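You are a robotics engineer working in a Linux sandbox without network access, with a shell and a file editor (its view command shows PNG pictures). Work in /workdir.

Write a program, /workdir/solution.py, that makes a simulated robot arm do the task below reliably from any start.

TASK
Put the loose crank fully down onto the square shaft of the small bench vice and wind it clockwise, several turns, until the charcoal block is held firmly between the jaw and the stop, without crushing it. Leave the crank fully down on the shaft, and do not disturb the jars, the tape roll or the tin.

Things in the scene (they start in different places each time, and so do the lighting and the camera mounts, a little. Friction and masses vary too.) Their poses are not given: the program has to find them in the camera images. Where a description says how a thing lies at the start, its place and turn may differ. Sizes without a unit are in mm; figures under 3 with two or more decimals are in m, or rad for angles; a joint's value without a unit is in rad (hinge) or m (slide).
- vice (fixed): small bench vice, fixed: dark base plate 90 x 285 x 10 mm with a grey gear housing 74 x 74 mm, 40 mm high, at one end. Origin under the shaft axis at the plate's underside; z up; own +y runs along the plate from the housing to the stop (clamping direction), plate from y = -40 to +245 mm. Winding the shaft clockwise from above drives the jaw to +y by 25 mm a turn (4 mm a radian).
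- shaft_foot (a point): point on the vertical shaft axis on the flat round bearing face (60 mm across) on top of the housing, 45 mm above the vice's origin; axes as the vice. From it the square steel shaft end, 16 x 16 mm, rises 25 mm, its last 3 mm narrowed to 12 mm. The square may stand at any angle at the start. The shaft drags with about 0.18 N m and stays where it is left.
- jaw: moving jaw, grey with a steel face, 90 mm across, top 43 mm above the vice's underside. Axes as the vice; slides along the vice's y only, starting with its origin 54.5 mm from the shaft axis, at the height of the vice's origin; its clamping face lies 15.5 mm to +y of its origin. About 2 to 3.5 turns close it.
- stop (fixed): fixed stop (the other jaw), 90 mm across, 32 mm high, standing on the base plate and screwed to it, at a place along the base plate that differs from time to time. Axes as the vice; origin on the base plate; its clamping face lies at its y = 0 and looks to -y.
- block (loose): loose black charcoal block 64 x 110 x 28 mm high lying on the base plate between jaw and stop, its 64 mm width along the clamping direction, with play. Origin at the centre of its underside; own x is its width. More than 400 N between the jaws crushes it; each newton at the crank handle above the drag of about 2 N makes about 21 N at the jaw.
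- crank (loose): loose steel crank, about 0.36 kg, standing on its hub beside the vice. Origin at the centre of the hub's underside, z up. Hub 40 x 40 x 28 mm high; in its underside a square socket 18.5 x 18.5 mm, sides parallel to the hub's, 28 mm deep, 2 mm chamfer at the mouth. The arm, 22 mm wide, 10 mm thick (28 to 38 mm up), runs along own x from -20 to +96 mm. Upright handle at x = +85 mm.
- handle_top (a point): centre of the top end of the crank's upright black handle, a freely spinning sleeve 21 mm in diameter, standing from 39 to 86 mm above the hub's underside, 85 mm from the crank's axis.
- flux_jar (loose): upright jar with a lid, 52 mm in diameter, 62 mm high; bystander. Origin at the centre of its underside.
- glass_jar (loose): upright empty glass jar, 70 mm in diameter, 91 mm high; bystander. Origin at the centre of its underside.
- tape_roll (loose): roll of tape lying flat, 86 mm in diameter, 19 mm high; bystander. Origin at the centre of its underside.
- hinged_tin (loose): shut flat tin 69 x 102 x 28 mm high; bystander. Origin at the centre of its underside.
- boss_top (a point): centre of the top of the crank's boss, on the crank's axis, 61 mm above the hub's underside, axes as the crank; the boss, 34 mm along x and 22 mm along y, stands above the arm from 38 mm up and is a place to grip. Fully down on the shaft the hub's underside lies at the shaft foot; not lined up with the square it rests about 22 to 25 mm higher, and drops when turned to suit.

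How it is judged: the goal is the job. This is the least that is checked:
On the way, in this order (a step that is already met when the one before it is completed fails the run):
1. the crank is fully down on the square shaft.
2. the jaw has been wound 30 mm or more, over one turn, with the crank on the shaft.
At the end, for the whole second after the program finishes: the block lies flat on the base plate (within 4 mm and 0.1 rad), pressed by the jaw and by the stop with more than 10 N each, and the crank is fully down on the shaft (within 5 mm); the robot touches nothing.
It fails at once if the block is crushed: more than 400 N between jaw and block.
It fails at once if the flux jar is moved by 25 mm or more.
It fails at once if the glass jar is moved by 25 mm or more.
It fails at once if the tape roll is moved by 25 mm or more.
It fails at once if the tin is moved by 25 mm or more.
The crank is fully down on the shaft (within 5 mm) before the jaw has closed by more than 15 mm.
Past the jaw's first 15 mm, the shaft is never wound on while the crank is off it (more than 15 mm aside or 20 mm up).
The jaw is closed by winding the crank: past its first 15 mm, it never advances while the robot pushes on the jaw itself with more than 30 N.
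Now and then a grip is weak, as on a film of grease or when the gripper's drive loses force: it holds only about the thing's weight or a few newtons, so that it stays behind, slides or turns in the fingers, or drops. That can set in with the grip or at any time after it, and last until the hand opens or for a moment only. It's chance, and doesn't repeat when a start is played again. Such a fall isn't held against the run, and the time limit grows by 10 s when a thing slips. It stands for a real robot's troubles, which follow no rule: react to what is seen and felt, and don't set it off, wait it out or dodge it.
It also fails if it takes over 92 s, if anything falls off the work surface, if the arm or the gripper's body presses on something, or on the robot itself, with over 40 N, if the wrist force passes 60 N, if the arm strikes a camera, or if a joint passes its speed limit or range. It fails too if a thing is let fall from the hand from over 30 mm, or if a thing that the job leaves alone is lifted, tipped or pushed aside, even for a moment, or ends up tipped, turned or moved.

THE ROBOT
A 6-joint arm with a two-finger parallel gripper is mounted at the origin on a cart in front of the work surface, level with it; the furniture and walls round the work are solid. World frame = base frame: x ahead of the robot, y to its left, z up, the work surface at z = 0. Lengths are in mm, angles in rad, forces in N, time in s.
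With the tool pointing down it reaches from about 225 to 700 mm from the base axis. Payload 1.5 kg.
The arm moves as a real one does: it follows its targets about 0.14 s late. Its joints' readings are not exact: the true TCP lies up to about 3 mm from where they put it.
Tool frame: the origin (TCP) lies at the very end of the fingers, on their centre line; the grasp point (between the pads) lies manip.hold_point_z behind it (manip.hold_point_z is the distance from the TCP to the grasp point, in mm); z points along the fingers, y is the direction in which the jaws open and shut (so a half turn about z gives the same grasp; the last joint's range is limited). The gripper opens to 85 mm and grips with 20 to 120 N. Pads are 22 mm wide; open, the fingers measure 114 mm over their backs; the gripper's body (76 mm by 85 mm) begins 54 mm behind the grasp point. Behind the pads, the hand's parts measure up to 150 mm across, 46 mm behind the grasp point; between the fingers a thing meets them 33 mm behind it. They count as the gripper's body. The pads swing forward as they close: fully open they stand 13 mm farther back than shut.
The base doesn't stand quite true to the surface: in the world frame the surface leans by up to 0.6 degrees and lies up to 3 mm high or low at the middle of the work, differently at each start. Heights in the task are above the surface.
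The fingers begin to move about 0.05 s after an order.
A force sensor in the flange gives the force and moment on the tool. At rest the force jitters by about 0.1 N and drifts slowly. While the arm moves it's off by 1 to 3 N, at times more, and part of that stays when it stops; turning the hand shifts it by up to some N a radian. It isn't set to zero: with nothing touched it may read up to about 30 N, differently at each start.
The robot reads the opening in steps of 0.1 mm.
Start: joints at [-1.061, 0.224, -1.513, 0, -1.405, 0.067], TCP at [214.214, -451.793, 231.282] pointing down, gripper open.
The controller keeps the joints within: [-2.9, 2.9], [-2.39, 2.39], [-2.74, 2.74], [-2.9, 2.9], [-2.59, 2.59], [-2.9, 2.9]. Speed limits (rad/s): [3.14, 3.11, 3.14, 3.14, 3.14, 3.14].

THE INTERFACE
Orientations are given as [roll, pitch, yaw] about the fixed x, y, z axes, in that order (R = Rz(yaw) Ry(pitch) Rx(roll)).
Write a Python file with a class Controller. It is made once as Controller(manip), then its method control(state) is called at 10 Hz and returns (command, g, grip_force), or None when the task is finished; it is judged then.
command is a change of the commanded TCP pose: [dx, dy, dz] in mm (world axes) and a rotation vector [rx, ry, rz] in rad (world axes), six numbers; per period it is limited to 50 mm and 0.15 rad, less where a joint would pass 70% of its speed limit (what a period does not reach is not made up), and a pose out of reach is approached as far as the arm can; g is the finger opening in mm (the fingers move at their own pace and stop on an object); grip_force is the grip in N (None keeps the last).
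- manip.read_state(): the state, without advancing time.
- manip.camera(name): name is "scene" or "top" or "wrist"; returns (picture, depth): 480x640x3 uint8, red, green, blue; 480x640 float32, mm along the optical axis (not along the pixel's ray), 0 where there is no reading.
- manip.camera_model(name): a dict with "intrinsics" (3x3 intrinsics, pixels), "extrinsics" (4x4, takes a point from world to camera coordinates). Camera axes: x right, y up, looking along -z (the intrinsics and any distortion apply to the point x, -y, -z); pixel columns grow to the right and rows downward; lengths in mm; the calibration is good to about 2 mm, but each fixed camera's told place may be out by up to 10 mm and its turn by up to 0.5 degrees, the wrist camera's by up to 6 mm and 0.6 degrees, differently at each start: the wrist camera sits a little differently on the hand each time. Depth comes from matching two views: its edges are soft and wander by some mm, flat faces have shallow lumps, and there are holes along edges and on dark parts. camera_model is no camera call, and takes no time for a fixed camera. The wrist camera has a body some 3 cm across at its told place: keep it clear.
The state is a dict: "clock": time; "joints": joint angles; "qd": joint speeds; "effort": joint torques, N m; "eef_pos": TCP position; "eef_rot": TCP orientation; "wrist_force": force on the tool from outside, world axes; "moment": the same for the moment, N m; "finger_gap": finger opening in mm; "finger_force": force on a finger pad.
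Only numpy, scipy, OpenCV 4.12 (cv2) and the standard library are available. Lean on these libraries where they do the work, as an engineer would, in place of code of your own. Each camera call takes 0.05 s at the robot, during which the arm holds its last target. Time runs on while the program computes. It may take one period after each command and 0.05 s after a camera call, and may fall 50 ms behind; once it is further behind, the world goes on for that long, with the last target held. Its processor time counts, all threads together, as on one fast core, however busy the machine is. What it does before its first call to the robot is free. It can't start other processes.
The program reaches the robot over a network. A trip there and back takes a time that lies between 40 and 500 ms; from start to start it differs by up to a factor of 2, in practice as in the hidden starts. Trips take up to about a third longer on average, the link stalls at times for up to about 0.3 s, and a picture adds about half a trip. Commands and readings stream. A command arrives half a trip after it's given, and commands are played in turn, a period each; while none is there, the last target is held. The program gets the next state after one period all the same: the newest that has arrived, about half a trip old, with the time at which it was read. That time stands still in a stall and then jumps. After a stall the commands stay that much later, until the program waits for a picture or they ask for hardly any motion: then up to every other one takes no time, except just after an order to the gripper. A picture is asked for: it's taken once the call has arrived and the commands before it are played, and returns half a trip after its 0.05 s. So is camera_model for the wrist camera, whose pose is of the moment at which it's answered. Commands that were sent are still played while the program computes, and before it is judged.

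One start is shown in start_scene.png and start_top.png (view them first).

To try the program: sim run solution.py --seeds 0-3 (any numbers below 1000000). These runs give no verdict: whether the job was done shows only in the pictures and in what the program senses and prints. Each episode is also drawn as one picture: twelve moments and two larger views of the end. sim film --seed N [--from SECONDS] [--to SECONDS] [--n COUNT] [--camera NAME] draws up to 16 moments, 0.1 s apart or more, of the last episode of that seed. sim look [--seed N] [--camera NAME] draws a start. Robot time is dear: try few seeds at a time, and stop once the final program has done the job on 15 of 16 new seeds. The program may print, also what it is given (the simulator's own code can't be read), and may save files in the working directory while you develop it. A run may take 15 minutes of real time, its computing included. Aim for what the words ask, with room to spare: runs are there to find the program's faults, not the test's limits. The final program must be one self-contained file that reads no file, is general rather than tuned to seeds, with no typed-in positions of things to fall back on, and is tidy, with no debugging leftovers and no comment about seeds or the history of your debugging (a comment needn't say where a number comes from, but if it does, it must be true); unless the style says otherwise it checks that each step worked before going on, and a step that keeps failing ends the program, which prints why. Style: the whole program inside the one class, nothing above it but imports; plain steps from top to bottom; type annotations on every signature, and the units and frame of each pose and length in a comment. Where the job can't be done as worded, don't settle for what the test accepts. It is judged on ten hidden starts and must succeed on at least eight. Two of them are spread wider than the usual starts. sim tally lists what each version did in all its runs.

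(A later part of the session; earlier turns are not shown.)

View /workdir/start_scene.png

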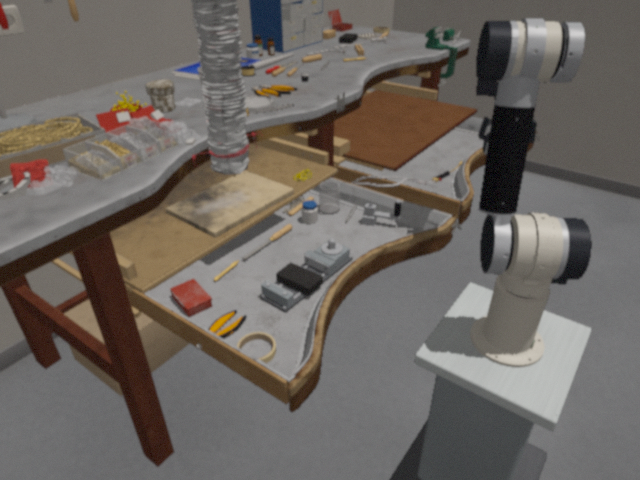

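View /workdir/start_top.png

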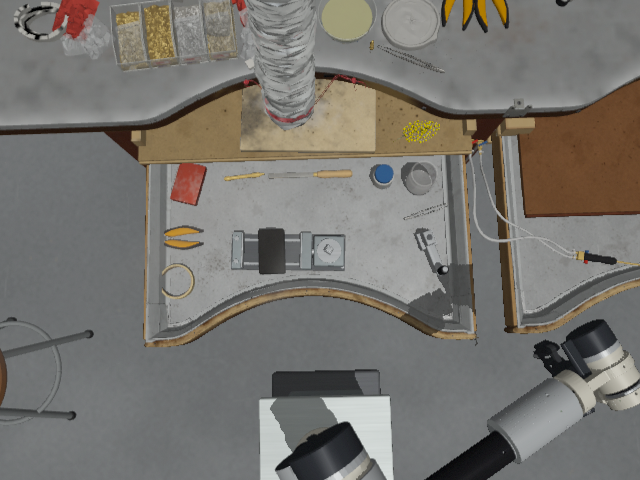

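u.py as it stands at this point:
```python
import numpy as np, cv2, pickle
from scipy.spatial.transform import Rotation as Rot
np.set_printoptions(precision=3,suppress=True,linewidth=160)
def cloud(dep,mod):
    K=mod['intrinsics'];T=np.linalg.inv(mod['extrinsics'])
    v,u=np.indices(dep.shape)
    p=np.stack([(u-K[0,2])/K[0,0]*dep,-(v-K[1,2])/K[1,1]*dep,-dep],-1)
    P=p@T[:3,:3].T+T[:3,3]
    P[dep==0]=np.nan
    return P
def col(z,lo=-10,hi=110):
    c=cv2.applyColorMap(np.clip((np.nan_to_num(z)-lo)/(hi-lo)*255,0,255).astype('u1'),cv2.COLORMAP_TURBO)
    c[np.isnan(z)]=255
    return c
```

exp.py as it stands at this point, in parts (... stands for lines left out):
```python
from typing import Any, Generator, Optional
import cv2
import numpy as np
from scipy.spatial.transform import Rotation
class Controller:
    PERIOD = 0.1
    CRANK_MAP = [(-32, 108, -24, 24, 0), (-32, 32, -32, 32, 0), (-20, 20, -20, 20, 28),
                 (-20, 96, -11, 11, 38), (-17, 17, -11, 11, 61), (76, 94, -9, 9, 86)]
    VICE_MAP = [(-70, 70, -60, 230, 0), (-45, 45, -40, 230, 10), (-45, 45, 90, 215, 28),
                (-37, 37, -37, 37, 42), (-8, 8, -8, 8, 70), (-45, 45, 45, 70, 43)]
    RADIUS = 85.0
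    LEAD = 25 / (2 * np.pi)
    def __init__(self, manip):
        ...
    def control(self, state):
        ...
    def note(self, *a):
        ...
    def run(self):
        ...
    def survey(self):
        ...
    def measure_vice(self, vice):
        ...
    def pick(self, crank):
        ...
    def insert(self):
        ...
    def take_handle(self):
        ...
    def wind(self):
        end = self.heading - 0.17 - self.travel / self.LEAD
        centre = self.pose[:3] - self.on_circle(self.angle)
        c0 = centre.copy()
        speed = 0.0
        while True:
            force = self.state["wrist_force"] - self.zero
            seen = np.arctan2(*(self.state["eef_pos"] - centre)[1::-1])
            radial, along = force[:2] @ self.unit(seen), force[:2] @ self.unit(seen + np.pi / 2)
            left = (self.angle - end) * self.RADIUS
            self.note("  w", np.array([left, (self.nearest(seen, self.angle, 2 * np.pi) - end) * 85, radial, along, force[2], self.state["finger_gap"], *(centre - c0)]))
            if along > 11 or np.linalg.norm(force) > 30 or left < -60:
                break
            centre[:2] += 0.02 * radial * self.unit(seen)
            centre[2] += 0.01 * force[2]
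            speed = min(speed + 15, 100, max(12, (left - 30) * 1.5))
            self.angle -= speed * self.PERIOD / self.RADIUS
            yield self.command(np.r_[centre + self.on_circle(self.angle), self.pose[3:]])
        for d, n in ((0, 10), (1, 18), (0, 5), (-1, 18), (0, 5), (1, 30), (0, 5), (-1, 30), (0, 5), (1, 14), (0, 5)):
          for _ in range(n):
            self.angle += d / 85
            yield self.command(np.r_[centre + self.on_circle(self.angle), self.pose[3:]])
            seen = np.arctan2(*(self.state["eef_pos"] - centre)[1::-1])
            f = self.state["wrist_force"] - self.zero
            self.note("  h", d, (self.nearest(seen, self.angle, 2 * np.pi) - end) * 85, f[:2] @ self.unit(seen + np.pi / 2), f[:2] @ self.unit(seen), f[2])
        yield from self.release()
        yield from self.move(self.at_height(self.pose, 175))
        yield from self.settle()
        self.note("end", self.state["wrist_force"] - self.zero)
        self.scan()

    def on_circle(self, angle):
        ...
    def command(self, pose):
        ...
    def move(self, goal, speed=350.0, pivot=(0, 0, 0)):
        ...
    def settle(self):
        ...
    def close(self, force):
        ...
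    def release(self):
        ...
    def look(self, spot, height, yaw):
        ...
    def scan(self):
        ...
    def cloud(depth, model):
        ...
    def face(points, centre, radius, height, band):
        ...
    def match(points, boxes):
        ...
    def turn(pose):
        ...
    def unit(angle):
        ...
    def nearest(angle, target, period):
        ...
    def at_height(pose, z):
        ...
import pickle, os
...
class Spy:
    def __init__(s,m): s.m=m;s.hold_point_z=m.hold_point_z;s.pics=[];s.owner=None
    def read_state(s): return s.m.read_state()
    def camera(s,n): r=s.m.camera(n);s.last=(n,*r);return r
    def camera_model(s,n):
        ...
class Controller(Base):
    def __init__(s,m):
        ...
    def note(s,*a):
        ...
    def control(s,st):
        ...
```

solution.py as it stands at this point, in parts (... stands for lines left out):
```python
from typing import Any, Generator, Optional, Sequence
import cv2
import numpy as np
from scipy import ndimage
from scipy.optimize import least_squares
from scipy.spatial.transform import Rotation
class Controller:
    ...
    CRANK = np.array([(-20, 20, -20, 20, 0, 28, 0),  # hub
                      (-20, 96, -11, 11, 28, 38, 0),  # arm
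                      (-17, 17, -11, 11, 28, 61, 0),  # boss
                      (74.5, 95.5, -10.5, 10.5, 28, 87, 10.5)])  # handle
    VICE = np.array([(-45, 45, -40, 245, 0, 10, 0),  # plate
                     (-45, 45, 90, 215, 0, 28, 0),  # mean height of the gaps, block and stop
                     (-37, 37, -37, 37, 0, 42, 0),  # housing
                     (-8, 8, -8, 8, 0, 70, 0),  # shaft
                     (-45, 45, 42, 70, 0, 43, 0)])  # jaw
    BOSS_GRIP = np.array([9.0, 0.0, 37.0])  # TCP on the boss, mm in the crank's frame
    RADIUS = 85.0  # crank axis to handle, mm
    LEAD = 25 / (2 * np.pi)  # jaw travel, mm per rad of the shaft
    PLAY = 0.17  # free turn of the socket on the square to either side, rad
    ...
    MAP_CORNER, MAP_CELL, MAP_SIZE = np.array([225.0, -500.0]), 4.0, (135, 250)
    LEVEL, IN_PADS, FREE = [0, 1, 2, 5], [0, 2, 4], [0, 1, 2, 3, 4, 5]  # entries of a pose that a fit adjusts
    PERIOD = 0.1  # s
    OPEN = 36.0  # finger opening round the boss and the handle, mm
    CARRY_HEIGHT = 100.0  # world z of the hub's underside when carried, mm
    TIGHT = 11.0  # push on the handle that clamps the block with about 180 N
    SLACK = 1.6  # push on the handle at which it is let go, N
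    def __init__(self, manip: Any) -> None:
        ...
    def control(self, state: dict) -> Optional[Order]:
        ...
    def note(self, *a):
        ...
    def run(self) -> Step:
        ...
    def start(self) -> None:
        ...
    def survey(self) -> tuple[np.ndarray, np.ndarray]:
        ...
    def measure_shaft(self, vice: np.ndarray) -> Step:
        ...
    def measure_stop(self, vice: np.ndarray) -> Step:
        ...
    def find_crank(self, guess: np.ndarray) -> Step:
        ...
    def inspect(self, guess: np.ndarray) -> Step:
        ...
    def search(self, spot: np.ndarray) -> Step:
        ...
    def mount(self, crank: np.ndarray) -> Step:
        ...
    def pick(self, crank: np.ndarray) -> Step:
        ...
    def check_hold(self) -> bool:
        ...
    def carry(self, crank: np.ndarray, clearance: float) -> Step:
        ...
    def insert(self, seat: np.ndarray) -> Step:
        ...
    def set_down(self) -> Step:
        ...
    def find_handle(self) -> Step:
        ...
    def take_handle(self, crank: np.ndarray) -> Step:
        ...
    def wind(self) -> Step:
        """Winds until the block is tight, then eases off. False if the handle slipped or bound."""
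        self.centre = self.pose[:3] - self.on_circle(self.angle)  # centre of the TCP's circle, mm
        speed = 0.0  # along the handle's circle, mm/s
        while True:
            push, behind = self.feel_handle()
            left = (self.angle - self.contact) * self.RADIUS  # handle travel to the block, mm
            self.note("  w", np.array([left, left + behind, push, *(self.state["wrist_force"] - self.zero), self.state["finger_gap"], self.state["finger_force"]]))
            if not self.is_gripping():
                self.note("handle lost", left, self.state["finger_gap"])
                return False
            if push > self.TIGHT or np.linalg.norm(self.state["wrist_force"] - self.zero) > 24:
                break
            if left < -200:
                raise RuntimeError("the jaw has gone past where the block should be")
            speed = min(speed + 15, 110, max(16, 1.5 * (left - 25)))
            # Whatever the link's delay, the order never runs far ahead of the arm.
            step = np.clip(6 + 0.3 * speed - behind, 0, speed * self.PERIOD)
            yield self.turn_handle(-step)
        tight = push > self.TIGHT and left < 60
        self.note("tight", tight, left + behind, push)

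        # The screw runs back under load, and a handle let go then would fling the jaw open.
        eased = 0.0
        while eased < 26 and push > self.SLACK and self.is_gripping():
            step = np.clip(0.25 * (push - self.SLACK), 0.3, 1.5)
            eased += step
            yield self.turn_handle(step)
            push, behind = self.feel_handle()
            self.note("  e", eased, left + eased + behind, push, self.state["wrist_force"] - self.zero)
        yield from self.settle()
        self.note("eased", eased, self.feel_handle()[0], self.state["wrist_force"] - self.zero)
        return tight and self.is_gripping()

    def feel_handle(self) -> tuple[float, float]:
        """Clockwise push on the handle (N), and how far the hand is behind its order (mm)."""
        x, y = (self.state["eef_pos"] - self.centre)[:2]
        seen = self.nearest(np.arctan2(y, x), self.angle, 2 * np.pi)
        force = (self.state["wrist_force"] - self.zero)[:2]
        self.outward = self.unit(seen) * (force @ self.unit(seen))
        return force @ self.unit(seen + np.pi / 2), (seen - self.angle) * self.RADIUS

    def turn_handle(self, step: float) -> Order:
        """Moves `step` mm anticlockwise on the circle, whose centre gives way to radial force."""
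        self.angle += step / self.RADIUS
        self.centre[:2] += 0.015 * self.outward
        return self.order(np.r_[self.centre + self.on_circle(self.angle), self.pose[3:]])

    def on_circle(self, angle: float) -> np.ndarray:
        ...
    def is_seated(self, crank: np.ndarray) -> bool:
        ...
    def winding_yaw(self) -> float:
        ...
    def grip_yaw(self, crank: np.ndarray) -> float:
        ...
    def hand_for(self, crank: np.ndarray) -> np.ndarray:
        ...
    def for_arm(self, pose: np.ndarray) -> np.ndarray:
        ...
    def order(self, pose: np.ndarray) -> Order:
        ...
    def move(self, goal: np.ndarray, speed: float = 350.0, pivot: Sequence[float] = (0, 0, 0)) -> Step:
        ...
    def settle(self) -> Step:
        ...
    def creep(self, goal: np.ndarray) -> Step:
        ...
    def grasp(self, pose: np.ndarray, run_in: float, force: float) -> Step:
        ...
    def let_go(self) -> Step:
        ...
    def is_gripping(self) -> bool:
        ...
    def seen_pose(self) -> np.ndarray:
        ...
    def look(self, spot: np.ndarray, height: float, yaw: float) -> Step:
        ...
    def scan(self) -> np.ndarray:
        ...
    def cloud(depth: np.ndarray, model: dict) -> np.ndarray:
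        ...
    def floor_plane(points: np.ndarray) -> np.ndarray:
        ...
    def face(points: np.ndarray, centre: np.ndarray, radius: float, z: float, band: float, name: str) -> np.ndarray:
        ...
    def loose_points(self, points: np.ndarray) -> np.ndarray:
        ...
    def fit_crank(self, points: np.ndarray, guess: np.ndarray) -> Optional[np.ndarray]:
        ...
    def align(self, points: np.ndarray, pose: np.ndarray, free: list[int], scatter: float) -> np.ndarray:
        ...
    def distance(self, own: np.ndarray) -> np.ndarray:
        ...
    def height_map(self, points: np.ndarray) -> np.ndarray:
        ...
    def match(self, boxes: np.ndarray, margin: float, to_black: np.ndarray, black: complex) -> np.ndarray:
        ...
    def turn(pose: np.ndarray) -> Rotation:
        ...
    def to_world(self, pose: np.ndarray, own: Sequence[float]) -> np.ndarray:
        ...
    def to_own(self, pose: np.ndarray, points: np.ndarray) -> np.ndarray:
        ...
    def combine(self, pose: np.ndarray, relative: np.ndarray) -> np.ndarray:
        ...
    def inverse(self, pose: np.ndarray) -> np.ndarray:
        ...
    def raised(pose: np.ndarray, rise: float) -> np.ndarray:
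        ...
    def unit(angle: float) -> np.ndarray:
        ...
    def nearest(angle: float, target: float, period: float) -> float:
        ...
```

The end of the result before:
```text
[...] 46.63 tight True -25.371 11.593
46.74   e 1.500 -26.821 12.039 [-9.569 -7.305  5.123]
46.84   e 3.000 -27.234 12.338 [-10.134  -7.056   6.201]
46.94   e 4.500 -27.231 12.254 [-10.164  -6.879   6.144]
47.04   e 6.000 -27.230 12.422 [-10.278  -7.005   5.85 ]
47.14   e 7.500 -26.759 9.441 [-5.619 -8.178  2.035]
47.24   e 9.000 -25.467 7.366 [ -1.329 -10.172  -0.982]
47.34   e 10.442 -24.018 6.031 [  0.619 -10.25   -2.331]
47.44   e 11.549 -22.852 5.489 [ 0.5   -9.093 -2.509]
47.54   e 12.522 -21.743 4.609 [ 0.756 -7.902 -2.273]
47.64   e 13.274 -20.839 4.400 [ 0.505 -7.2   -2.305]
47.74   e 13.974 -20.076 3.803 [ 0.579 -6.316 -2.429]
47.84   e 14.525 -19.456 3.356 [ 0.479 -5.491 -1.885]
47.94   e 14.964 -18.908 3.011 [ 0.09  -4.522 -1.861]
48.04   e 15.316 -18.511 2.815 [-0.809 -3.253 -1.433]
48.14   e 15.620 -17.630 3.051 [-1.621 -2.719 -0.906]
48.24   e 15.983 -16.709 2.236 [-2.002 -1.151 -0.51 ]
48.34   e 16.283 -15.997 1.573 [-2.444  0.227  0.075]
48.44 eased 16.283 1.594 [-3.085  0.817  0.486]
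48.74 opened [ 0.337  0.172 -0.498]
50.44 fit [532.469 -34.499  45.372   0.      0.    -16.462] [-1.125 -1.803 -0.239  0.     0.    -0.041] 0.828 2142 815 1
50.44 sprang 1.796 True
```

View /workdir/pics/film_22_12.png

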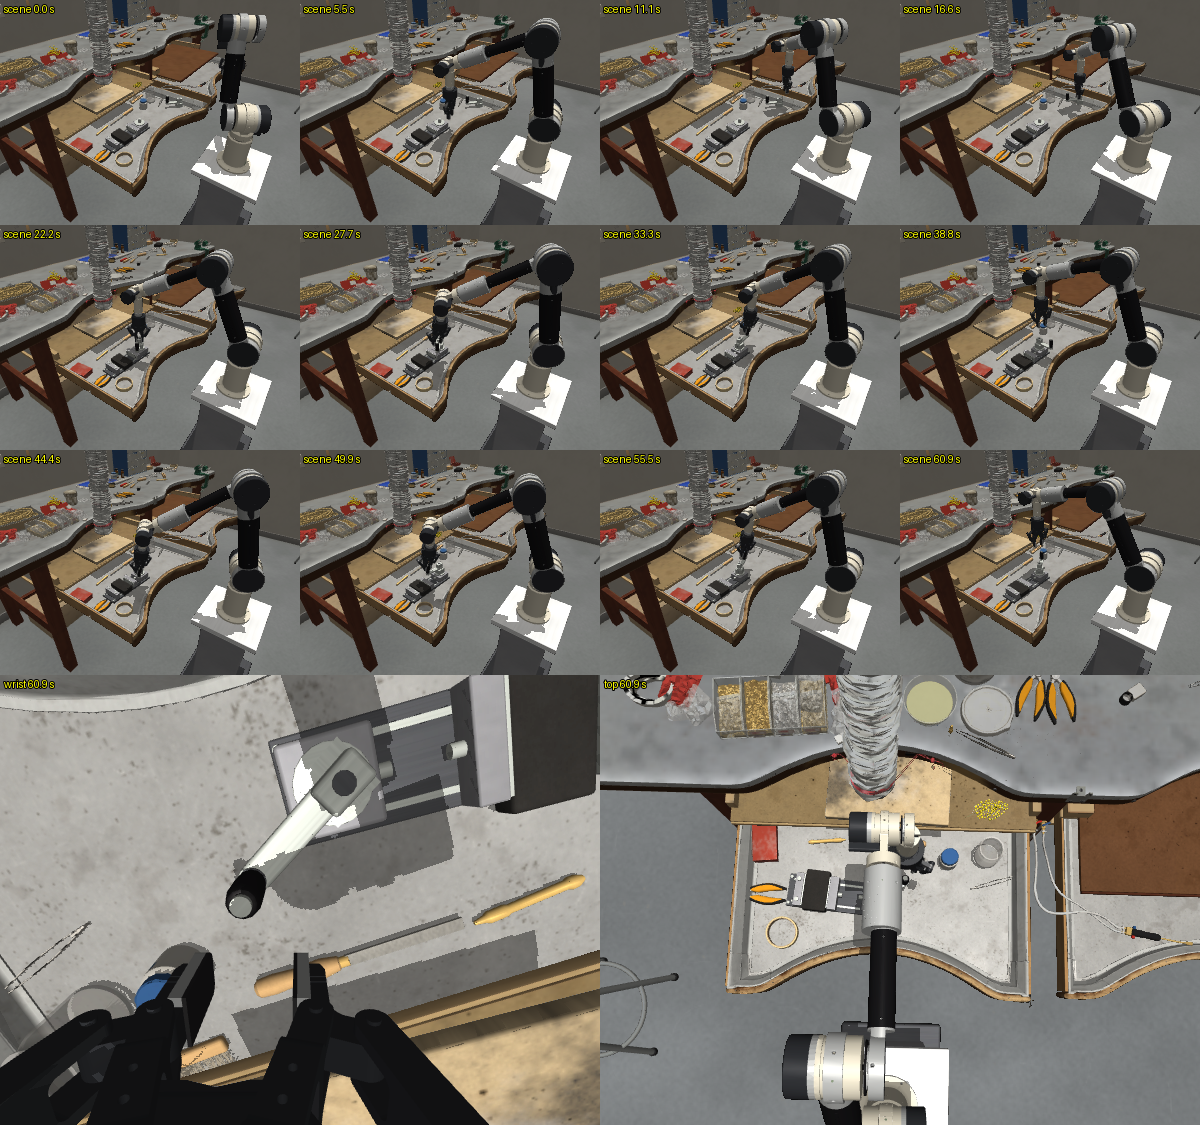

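```bash
cd /workdir; python3 - <<'E'
s=open('solution.py').read()
s=s.replace('''        force = (self.state["wrist_force"] - self.zero)[:2]
        self.outward = self.unit(seen) * (force @ self.unit(seen))
        return force @ self.unit(seen + np.pi / 2), (seen - self.angle) * self.RADIUS
''','''        force = self.state["wrist_force"] - self.zero
        self.outward = np.r_[self.unit(seen) * (force[:2] @ self.unit(seen)), force[2] - 1]
        return force[:2] @ self.unit(seen + np.pi / 2), (seen - self.angle) * self.RADIUS
''')
s=s.replace('''        self.centre[:2] += 0.015 * self.outward
''','''        self.centre += 0.015 * self.outward
        self.centre[2] = min(self.centre[2], self.ceiling)
''')
s=s.replace('''        speed = 0.0  # along''','''        self.ceiling = self.centre[2] + 2.5
        speed = 0.0  # along''')
s=s.replace("self.zero) > 24","self.zero) > 32").replace("left < 60","left < 100")
s=s.replace("speed = min(speed + 15, 110, max(16, 1.5 * (left - 25)))","speed = min(speed + 15, 110, max(16, 1.5 * (left - 35) * (push < 6.5)))")
open('solution.py','w').write(s)
E
cat > inject.py <<'E'

Logged=Controller
class Controller(Logged):
    # MODE: (phase, periods after the phase starts, opening, periods, stop after search)
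    def carry(s,*a):
        s.mark('carry');return (yield from super().carry(*a))
    def insert(s,*a):
        s.mark('insert');return (yield from super().insert(*a))
    def wind(s,*a):
        s.mark('wind');return (yield from super().wind(*a))
    def pick(s,*a):
        r=yield from super().pick(*a)
        return r
    def mark(s,n):
        if n==MODE[0] and not hasattr(s,'k'): s.k=-MODE[1]
    def find_crank(s,g):
        r=yield from super().find_crank(g)
        if hasattr(s,'k') and MODE[4] and s.k>0: raise RuntimeError(f'test over {r}')
        return r
    def order(s,p):
        c,g,f=super().order(p)
        if hasattr(s,'k'):
            s.k+=1
            if g>0 and s.k>0: s.k=1000
            if 0<s.k<=MODE[3]:
                g=MODE[2];s.note('  inject',s.state['finger_gap'],s.state['finger_force'])
        return c,g,f
E
mk(){ (cat solution.py devtail.py; echo "MODE=$1"; cat inject.py) > $2; }
mk "('carry',9,21.9,99,True)" t1.py; mk "('carry',14,24,99,True)" t2.py; mk "('insert',0,21.9,99,True)" t3.py
sim run t1.py --seeds 16-17 | cut -c1-200; sim run t2.py --seeds 18-19| cut -c1-200; sim run t3.py --seeds 20| cut -c1-200
```

```text
seed 16: ran (24.56 s, 0.81 s of it while the program computed)
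  peaks (forces smoothed over 0.04 s; joint_speed as a share of its limit): {'wrist_N': 23.58, 'joint_speed': 0.47}
  printed:
    3.53 shaft [598.294 -39.664  52.867] 0.532 948
    6.92 shaft [597.881 -45.347  52.278] 0.539 1022
    8.52 vice [598.087 -42.505  48.786] 0.536 travel 56.668 [-2.842 -0.206 -3.786]
    10.41 fit [ 504.144 -123.163    4.495    0.       0.      -0.765] [-1.943  3.342 -0.147  0.     0.     0.021] 0.872 2518 1125 176
    14.87 gripped 19.992 99.376 [-2.395  0.824 23.712]
    15.67 hold [-1.423 -0.56   0.002] 1169 0.484
    17.97 hold [-1.111 -2.534  0.018] 1158 0.457
    20.67 hold [0.062 0.365 0.003] 1163 0.470
    20.67 insert 0 0.813 [ 0.757 -0.156  0.257]
    21.16 opened [1.298 0.22  0.028]
    22.96 fit [599.172 -42.167  48.685   0.      0.      5.243] [ 1.085  0.338 -0.102  0.     0.    -0.005] 0.865 2421 1085 198
    Stopped: test over [599.172 -42.167  48.685   0.      0.      5.243]
    key 8.9418 end 22.9583
seed 17: ran (26.37 s, 0.89 s of it while the program computed)
  peaks (forces smoothed over 0.04 s; joint_speed as a share of its limit): {'wrist_N': 18.0, 'joint_speed': 0.48}
  printed:
    3.68 shaft [562.771  15.793  52.395] 0.652 1035
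    7.17 shaft [563.014  23.811  51.797] 0.621 977
    8.76 vice [562.892  19.802  48.548] 0.638 travel 66.761 [ 4.009  0.121 -3.548]
    10.95 fit [ 522.213 -218.809    1.164    0.       0.      -2.212] [ 7.321  1.389 -1.138  0.     0.     0.014] 0.843 2429 1065 179
    15.62 gripped 19.992 99.313 [-1.414  0.117 17.219]
    16.52 hold [-1.287 -0.276  0.005] 1151 0.438
    19.48 hold [-0.582 -0.262  0.002] 1189 0.444
    22.57 hold [0.045 0.295 0.004] 1179 0.454
    22.57 insert 0 -0.165 [ 0.645  0.134 -0.482]
    22.97 opened [ 3.4   -1.646  0.272]
    24.77 fit [564.071  19.564  48.164   0.      0.      5.345] [ 1.179 -0.238 -0.384  0.     0.    -0.006] 0.861 2363 1082 155
    Stopped: test over [564.071  19.564  48.164   0.      0.      5.345]
    key 9.7816 end 24.7667
seed 16 drawn, picture: /workdir/pics/film_24_16.png
seed 17 drawn, picture: /workdir/pics/film_24_17.png
2 run
seed 18: ran (35.27 s, 2.33 s of it while the program computed)
  peaks (forces smoothed over 0.04 s; joint_speed as a share of its limit): {'wrist_N': 15.35, 'joint_speed': 0.47}
  printed:
    3.74 shaft [593.8   -37.732  52.36 ] 0.782 1123
    7.20 shaft [597.175 -43.653  51.899] -0.724 909
    8.66 vice [595.487 -40.692  48.565] -0.755 travel 71.343 [-2.961  1.688 -3.565]
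    10.62 fit [ 512.98  -299.73     2.952    0.       0.       0.495] [-2.508  0.962 -0.335  0.     0.    -0.028] 0.850 2242 890 149
    14.87 gripped 20.094 99.237 [-0.115  2.391 14.98 ]
    15.67 hold [-0.296 -0.06   0.008] 1462 0.455
    19.02 hold: nothing seen
    24.78 opened [0.062 0.133 0.043]
    26.18 fit [ 515.689 -308.457   18.862    0.268   -0.011    0.005] [-0.08  -7.454 15.574  0.268 -0.011 -0.519] 0.829 414 331 0
    29.12 search [2201 1410 1048  534   64   54]
    29.12 tries [[   2.743  408.293 -647.165   63.48     4.23     0.076    2.009]
     [   2.919  404.279 -655.349    6.22    -0.617    0.081    1.987]
     [   2.962  376.155 -578.181   42.781    1.499    0.009   -0.907]]
    29.12 fit [ 406.713 -647.437   65.89    -2.117    0.025    2.045] [-1.58  -0.271  2.41  -0.064 -0.051  0.037] 0.652 1047 244 0
    29.12 tries [[   2.193  599.296 -212.099   19.938    1.159    0.209    1.906]
     [   2.404  635.774 -198.769   63.835    3.579    0.134    1.789]
     [   2.47   636.691 -209.806   12.246    5.337    0.136    1.599]]
    29.12 fit [ 599.271 -211.722   20.923    1.214    0.2      1.917] [-0.024  0.377  0.985  0.055 -0.01   0.011] 0.412 1391 301 15
    29.12 tries [[   1.557  764.547 -372.13   172.194    3.096   -0.009    0.188]
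     [   1.91   808.754 -371.973  116.318    6.248    0.011   -3.39 ]
     [   1.917  797.271 -406.284  135.824    4.658    0.004    0.262]]
    29.12 fit [ 764.065 -372.88   171.642    3.153   -0.017    0.158] [-0.482 -0.75  -0.552  0.057 -0.008 -0.029] 0.697 1122 274 16
    31.39 search [1259   95   27   16   11    5]
    31.39 tries [[   1.993  597.812 -212.579   28.574    1.739   -0.136    1.932]
     [   2.777  650.081 -200.989   53.164    4.298    0.107    1.646]
     [   2.823  607.764 -207.167   70.971    2.317    0.11     1.932]]
    31.39 fit [ 598.707 -212.215   28.571    1.745   -0.114    1.938] [ 0.895  0.364 -0.003  0.006  0.022  0.006] 0.582 1144 485 19
    33.27 search [2081 1485  997  550  111   73]
    33.27 tries [[   2.799  333.862 -601.77    27.573    5.33     0.043   -1.211]
     [   2.864  368.457 -677.093   30.664    1.118    0.02     2.157]
     [   2.909  405.158 -658.198    4.442   -0.604    0.068    1.975]]
    33.27 fit [ 332.465 -600.219   27.224   -0.906    0.023   -1.228] [-1.397  1.55  -0.348  0.047 -0.021 -0.017] 0.537 1094 304 2
    33.27 tries [[   2.234  579.987 -206.287   36.459    1.671    0.166    1.724]
     [   2.517  633.788 -197.007   64.498    3.571    0.141    1.746]
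     [   2.539  620.958 -121.865   54.15     2.847   -0.202   -1.492]]
    33.27 fit [ 581.392 -206.222   36.878    1.703    0.152    1.779] [ 1.405  0.066  0.419  0.032 -0.014  0.055] 0.508 1419 265 51
    33.27 tries [[   1.527  764.516 -371.729  172.807    3.069   -0.005    0.186]
     [   1.768  809.771 -374.095  117.356    6.324    0.019   -3.399]
     [   1.848  798.115 -406.993  135.893    4.665    0.001    0.338]]
    33.27 fit [ 763.224 -372.489  172.356    3.123   -0.013    0.181] [-1.292 -0.76  -0.451  0.054 -0.008 -0.005] 0.708 1079 246 19
    Stopped: the crank is nowhere to be seen
    key 13.3492 end 33.2667
seed 19: ran (36.18 s, 1.42 s of it while the program computed)
  peaks (forces smoothed over 0.04 s; joint_speed as a share of its limit): {'wrist_N': 18.8, 'joint_speed': 0.48}
  printed:
    3.82 shaft [550.418  45.382  46.818] 0.021 1024
    7.20 shaft [546.245  43.564  46.07 ] 0.014 897
    8.68 vice [548.331  44.473  45.722] 0.017 travel 75.579 [-0.909 -2.087 -0.722]
    10.95 fit [ 580.973 -119.166    0.185    0.       0.       2.885] [-3.358  4.361 -0.344  0.     0.     0.005] 0.836 2245 957 162
    15.39 gripped 20.094 99.252 [-1.605 -1.922 18.834]
    16.19 hold [-0.604 -0.218  0.009] 1075 0.477
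    19.48 hold: nothing seen
    25.35 opened [0.101 0.193 0.601]
    30.73 search [979 334  96  51  49  38]
    30.73 tries [[  1.792 503.746 -22.486  69.08    3.31    0.203  -2.196]
     [  1.799 459.54  -83.095  53.552   3.019  -0.204   0.915]
     [  1.845 505.359 -18.572 -16.018  -0.173  -0.138  -2.192]]
    30.73 fit [502.389 -21.523  69.132  -2.944   0.192  -2.133] [-1.357  0.963  0.051  0.03  -0.011  0.063] 0.546 989 277 0
    30.73 tries [[   1.97   739.431 -310.542   66.8     -1.257    0.025    1.964]
     [   1.987  738.505 -312.42    66.905    5.04     0.033    1.941]
     [   2.082  677.281 -217.336   67.316    1.304    0.004   -0.786]]
    30.73 fit [ 742.539 -307.113   70.649   -1.476   -0.028    1.992] [ 3.108  3.429  3.849 -0.219 -0.052  0.028] 0.579 764 264 11
    32.44 search [1056   80   54   47   31   26]
    32.44 tries [[  0.761 524.297 -18.073  25.224   1.769   0.016  -1.824]
     [  2.107 477.213   3.384   1.006   5.412   0.071  -1.978]
     [  2.2   478.049   1.799  -0.408  -0.828  -0.051  -2.095]]
    32.44 fit [523.883 -17.926  24.621   1.755   0.013  -1.821] [-0.415  0.147 -0.603 -0.014 -0.002  0.003] 0.849 1413 700 121
    34.60 fit [526.255 -18.58   24.893   1.774   0.012  -1.817] [ 2.372 -0.655  0.271  0.019 -0.002  0.003] 0.886 2352 1315 151
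    Stopped: test over [526.255 -18.58   24.893   1.774   0.012  -1.817]
    key 5.5085 end 34.6
seed 18 drawn, picture: /workdir/pics/film_26_18.png
seed 19 drawn, picture: /workdir/pics/film_26_19.png
2 run
seed 20: ran (17.87 s, 1.62 s of it while the program computed)
  peaks (forces smoothed over 0.04 s; joint_speed as a share of its limit): {'wrist_N': 1.2, 'joint_speed': 0.47}
  printed:
    3.53 shaft [616.504 -86.276  48.557] 0.305 939
    6.89 shaft [617.595 -85.7    47.957] 0.303 1001
    8.45 vice [617.05  -85.988  46.629] 0.304 travel 56.965 [ 0.288  0.546 -1.629]
    9.91 fit [411.276  81.382   7.641  -0.133   0.009   1.753] [ 2.227  3.37   8.473 -0.133  0.009  0.051] 0.415 1892 360 0
    12.43 search [1603   57   44   26   12   10]
    12.43 tries [[  1.777 410.383  80.952  82.164   3.158   0.026   1.86 ]
     [  1.929 399.583 150.234  79.837   3.119  -0.035  -1.474]
     [  2.202 422.786 155.434  64.264   2.164  -0.008  -1.359]]
    12.43 fit [409.074  83.796  82.507  -3.14    0.026   1.862] [-1.309  2.843  0.342 -0.014  0.     0.002] 0.793 1178 303 1
    14.16 search [202 158  29  28  21  17]
    14.16 tries [[   1.737  671.882 -263.904   95.718    2.077    0.537   -0.68 ]
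     [   1.856  652.064 -311.735  123.452    3.091    0.03     1.564]
     [   1.94   619.375 -280.281   76.255    4.881   -0.038   -1.159]]
    14.16 fit [ 673.17  -261.756   85.409    1.972    0.534   -0.853] [  1.288   2.148 -10.309  -0.105  -0.003  -0.174] 0.495 319 112 0
    14.16 tries [[   1.102  558.333 -401.496   56.931   -1.119    0.182   -0.042]
     [   1.153  626.84  -405.81    47.148    1.197   -0.179    3.101]
     [   1.184  629.773 -344.903   75.075    4.219   -0.186    3.101]]
    14.16 fit [ 553.175 -378.971   55.978   -1.102    0.212   -0.046] [-5.158 22.525 -0.953  0.016  0.03  -0.004] 0.445 987 182 0
    16.21 search [1592   55   52   19   13   10]
    16.21 tries [[  1.76  393.114 153.339  80.694   3.178  -0.026  -1.418]
     [  1.76  393.117 153.326  80.695   3.178  -0.026  -1.418]
     [  1.815 410.17   77.58   82.748   3.089   0.027   1.86 ]]
    16.21 fit [392.044 155.262  80.359  -3.141  -0.03   -1.409] [-1.07   1.924 -0.335 -0.036 -0.004  0.009] 0.823 1166 340 1
    Stopped: the crank is nowhere to be seen
    key 24.9384 end 16.2083
seed 20 drawn, picture: /workdir/pics/film_27_20.png
1 run
```

```bash
cd /workdir; python3 -c "
from u import *
d=pickle.load(open('data/r_24.9384.pkl','rb'));im,dep,mod=d['pics'][0][:3];P=cloud(dep,mod)
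f=lambda a:cv2.resize(a[130:370,120:500],None,fx=2,fy=2,interpolation=0)
rows=[np.hstack([f(im[...,::-1]),f(col(P[...,2]))])]
for k,ii in (('13.3492',(6,7,8)),('5.5085',(6,8,10))):
    d=pickle.load(open(f'data/r_{k}.pkl','rb'));print(len(d['pics']))
    rows.append(cv2.resize(np.hstack([d['pics'][i][0][...,::-1] for i in ii]),(1520,380)))
cv2.imwrite('m.png',np.vstack(rows))
"; grep inject data/r_13.3492.txt | head -20
```

View /workdir/m.png

```text
11
11
17.23   inject 19.992 97.931
17.32   inject 20.706 70.023
17.43   inject 23.970 0.000
17.52   inject 23.970 0.000
17.62   inject 23.970 0.000
17.73   inject 23.970 0.000
17.82   inject 23.970 0.000
17.93   inject 23.970 0.000
18.02   inject 23.970 0.000
18.12   inject 23.970 0.000
18.23   inject 23.970 0.000
18.32   inject 23.970 0.000
18.43   inject 23.970 0.000
18.52   inject 23.970 0.000
18.62   inject 23.970 0.000
18.73   inject 23.970 0.000
18.82   inject 23.970 0.000
18.93   inject 23.970 0.000
19.02   inject 23.970 0.000
19.28   inject 23.970 0.000
```

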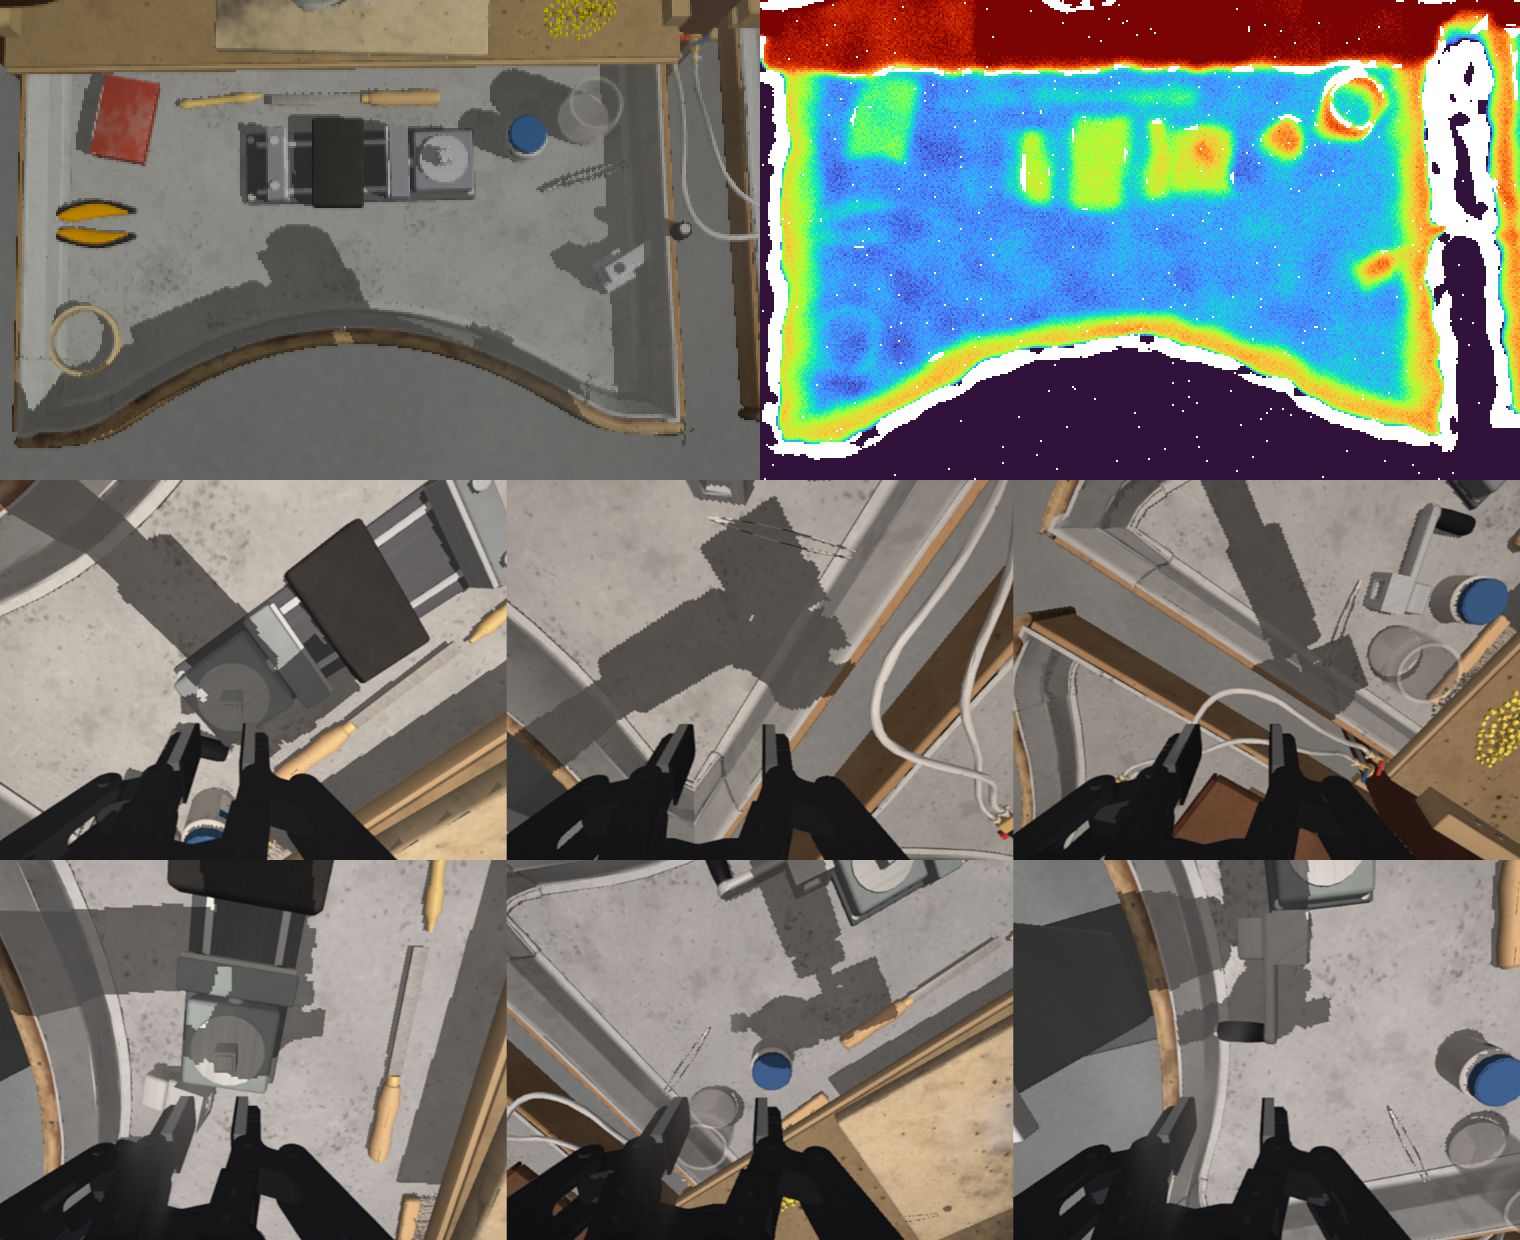

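```bash
cd /workdir; rm -f pics/look_*; for s in $(seq 20 67); do sim look --seed $s --camera top | awk '{print $2}'; done > looks.txt; python3 -c "
import cv2,numpy as np
ims=[cv2.imread(f.strip()) for f in open('looks.txt')]
out=[]
for k,i in enumerate(ims):
    i=i[135:355,270:500].copy();cv2.putText(i,str(20+k),(3,210),0,.6,(0,255,255),2);out.append(i)
cv2.imwrite('m.png',np.vstack([np.hstack(out[i*8:i*8+8]) for i in range(6)]))"; sim look --seed 20 --camera scene; sim look --seed 20 --camera wrist
```

View /workdir/m.png

```text
picture: /workdir/pics/look_62.png
picture: /workdir/pics/look_63.png
```

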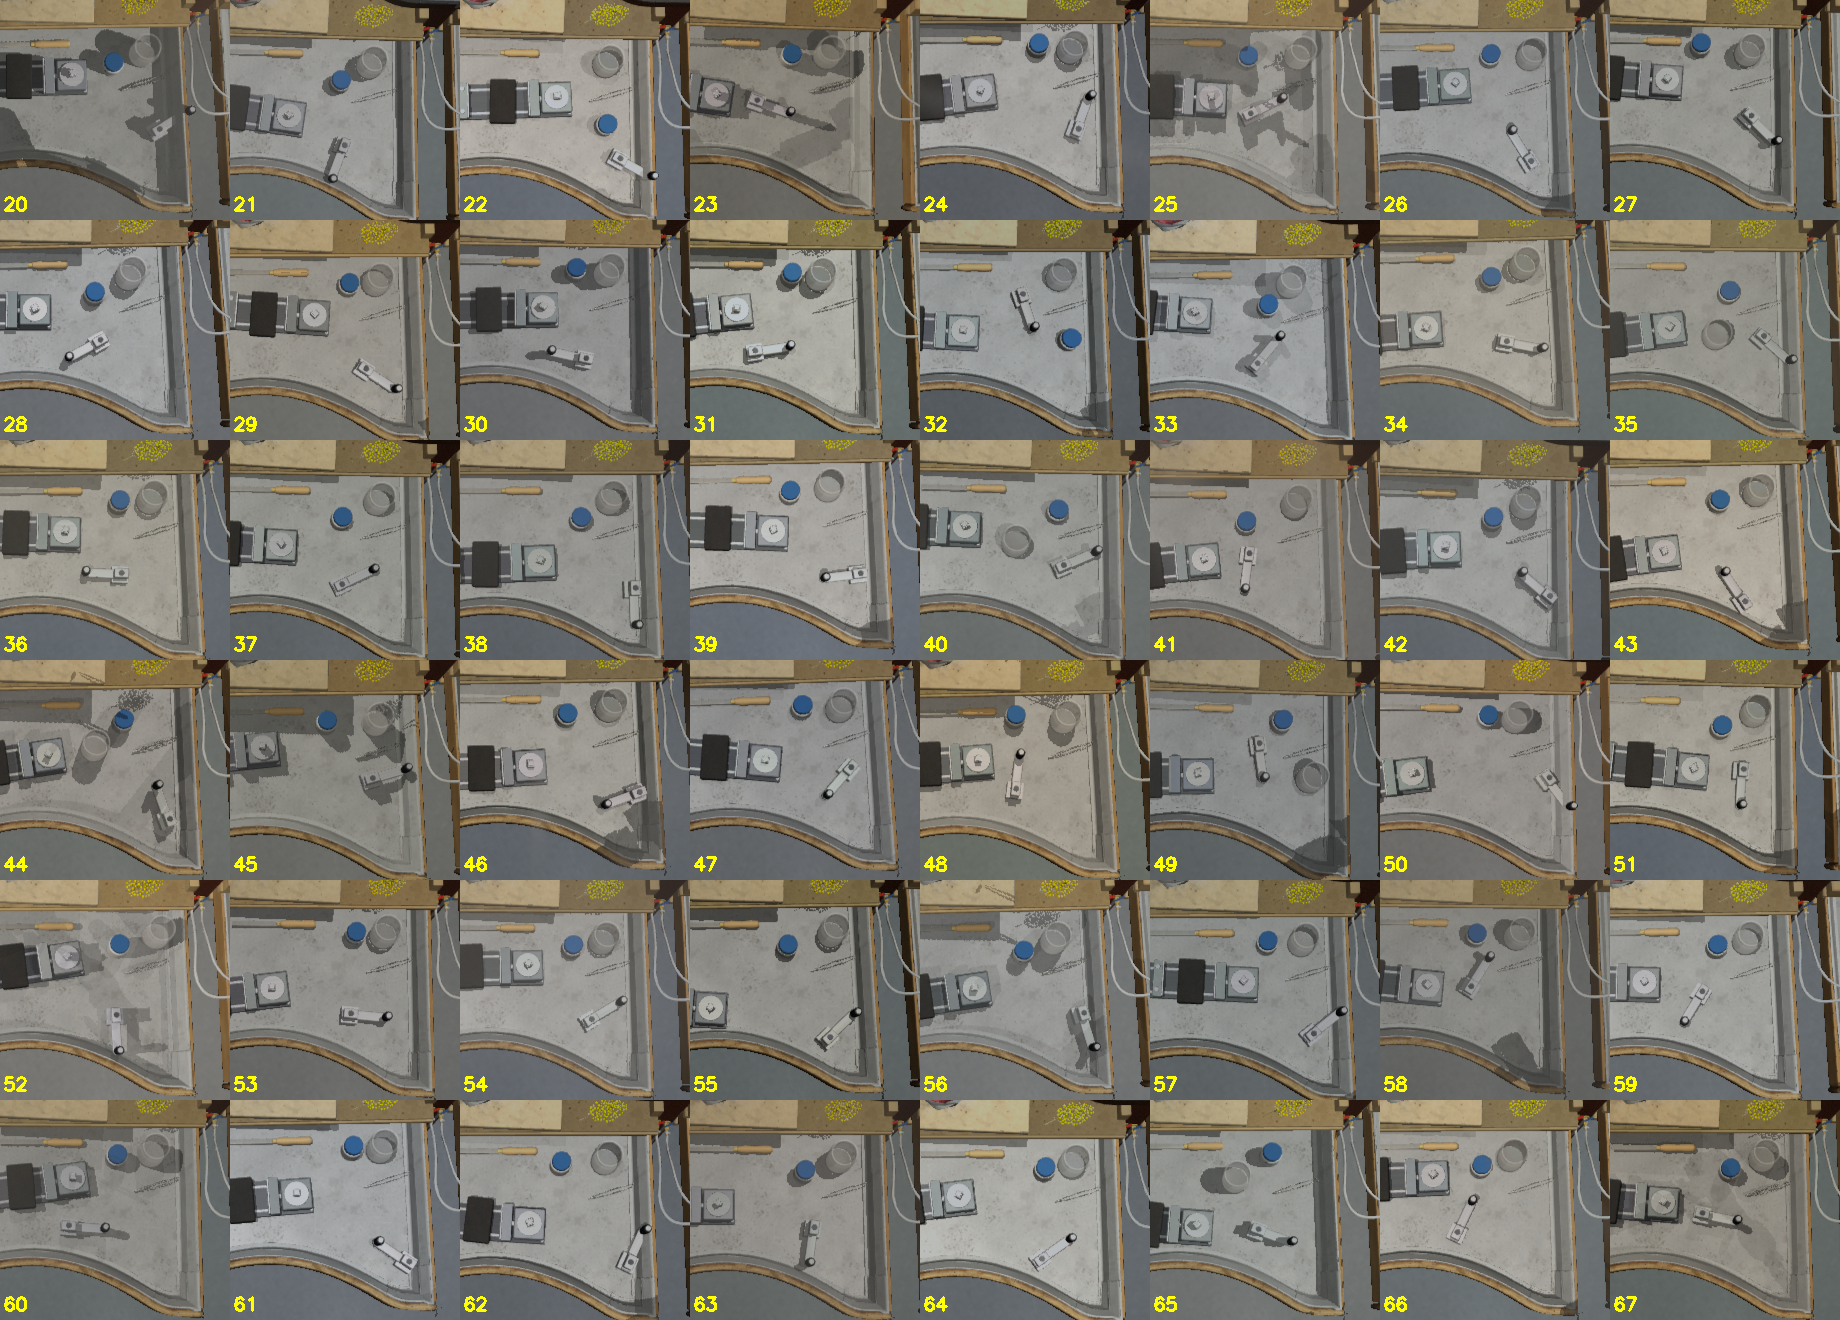

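```bash
cd /workdir; cat > probe.py <<'E'
import numpy as np, pickle
class Controller:
    def __init__(s, m):
        d={'top':(*m.camera('top'), m.camera_model('top'))}
        pickle.dump(d,open(f'data/top_{abs(d["top"][2]["extrinsics"][0,3]):.4f}.pkl','wb'))
        print(f'KEY {abs(d["top"][2]["extrinsics"][0,3]):.4f}')
    def control(s, st):
        return None
E
for r in 20-23 25 32 35 38-40 44-45 48-50 57-58 62 65; do sim run probe.py --seeds $r | grep -E "^seed.*ran|KEY" | paste - - | awk '{print $2,$NF}'; done | tr -d : | tee keys.txt
python3 -c "
from u import *
K=dict(l.split() for l in open('keys.txt'));rows=[]
for s in ('35','44','40'):
    im,dep,mod=pickle.load(open(f'data/top_{K[s]}.pkl','rb'))['top'];P=cloud(dep,mod)
    f=lambda a:cv2.resize(a[160:280,280:440],None,fx=4,fy=4,interpolation=cv2.INTER_CUBIC)
    rows.append(np.hstack([f(im[...,::-1]),f(col(P[...,2]))]))
cv2.imwrite('m.png',np.vstack(rows))"
```

View /workdir/m.png

```text
20 24.9384
21 26.1108
22 13.9592
23 45.6834
25 37.6827
32 0.8776
35 17.4276
38 4.2268
39 5.8038
40 14.3026
44 6.4466
45 16.6447
48 0.1512
49 10.2950
50 19.8531
57 8.1480
58 45.4445
62 12.6182
65 10.6670
```

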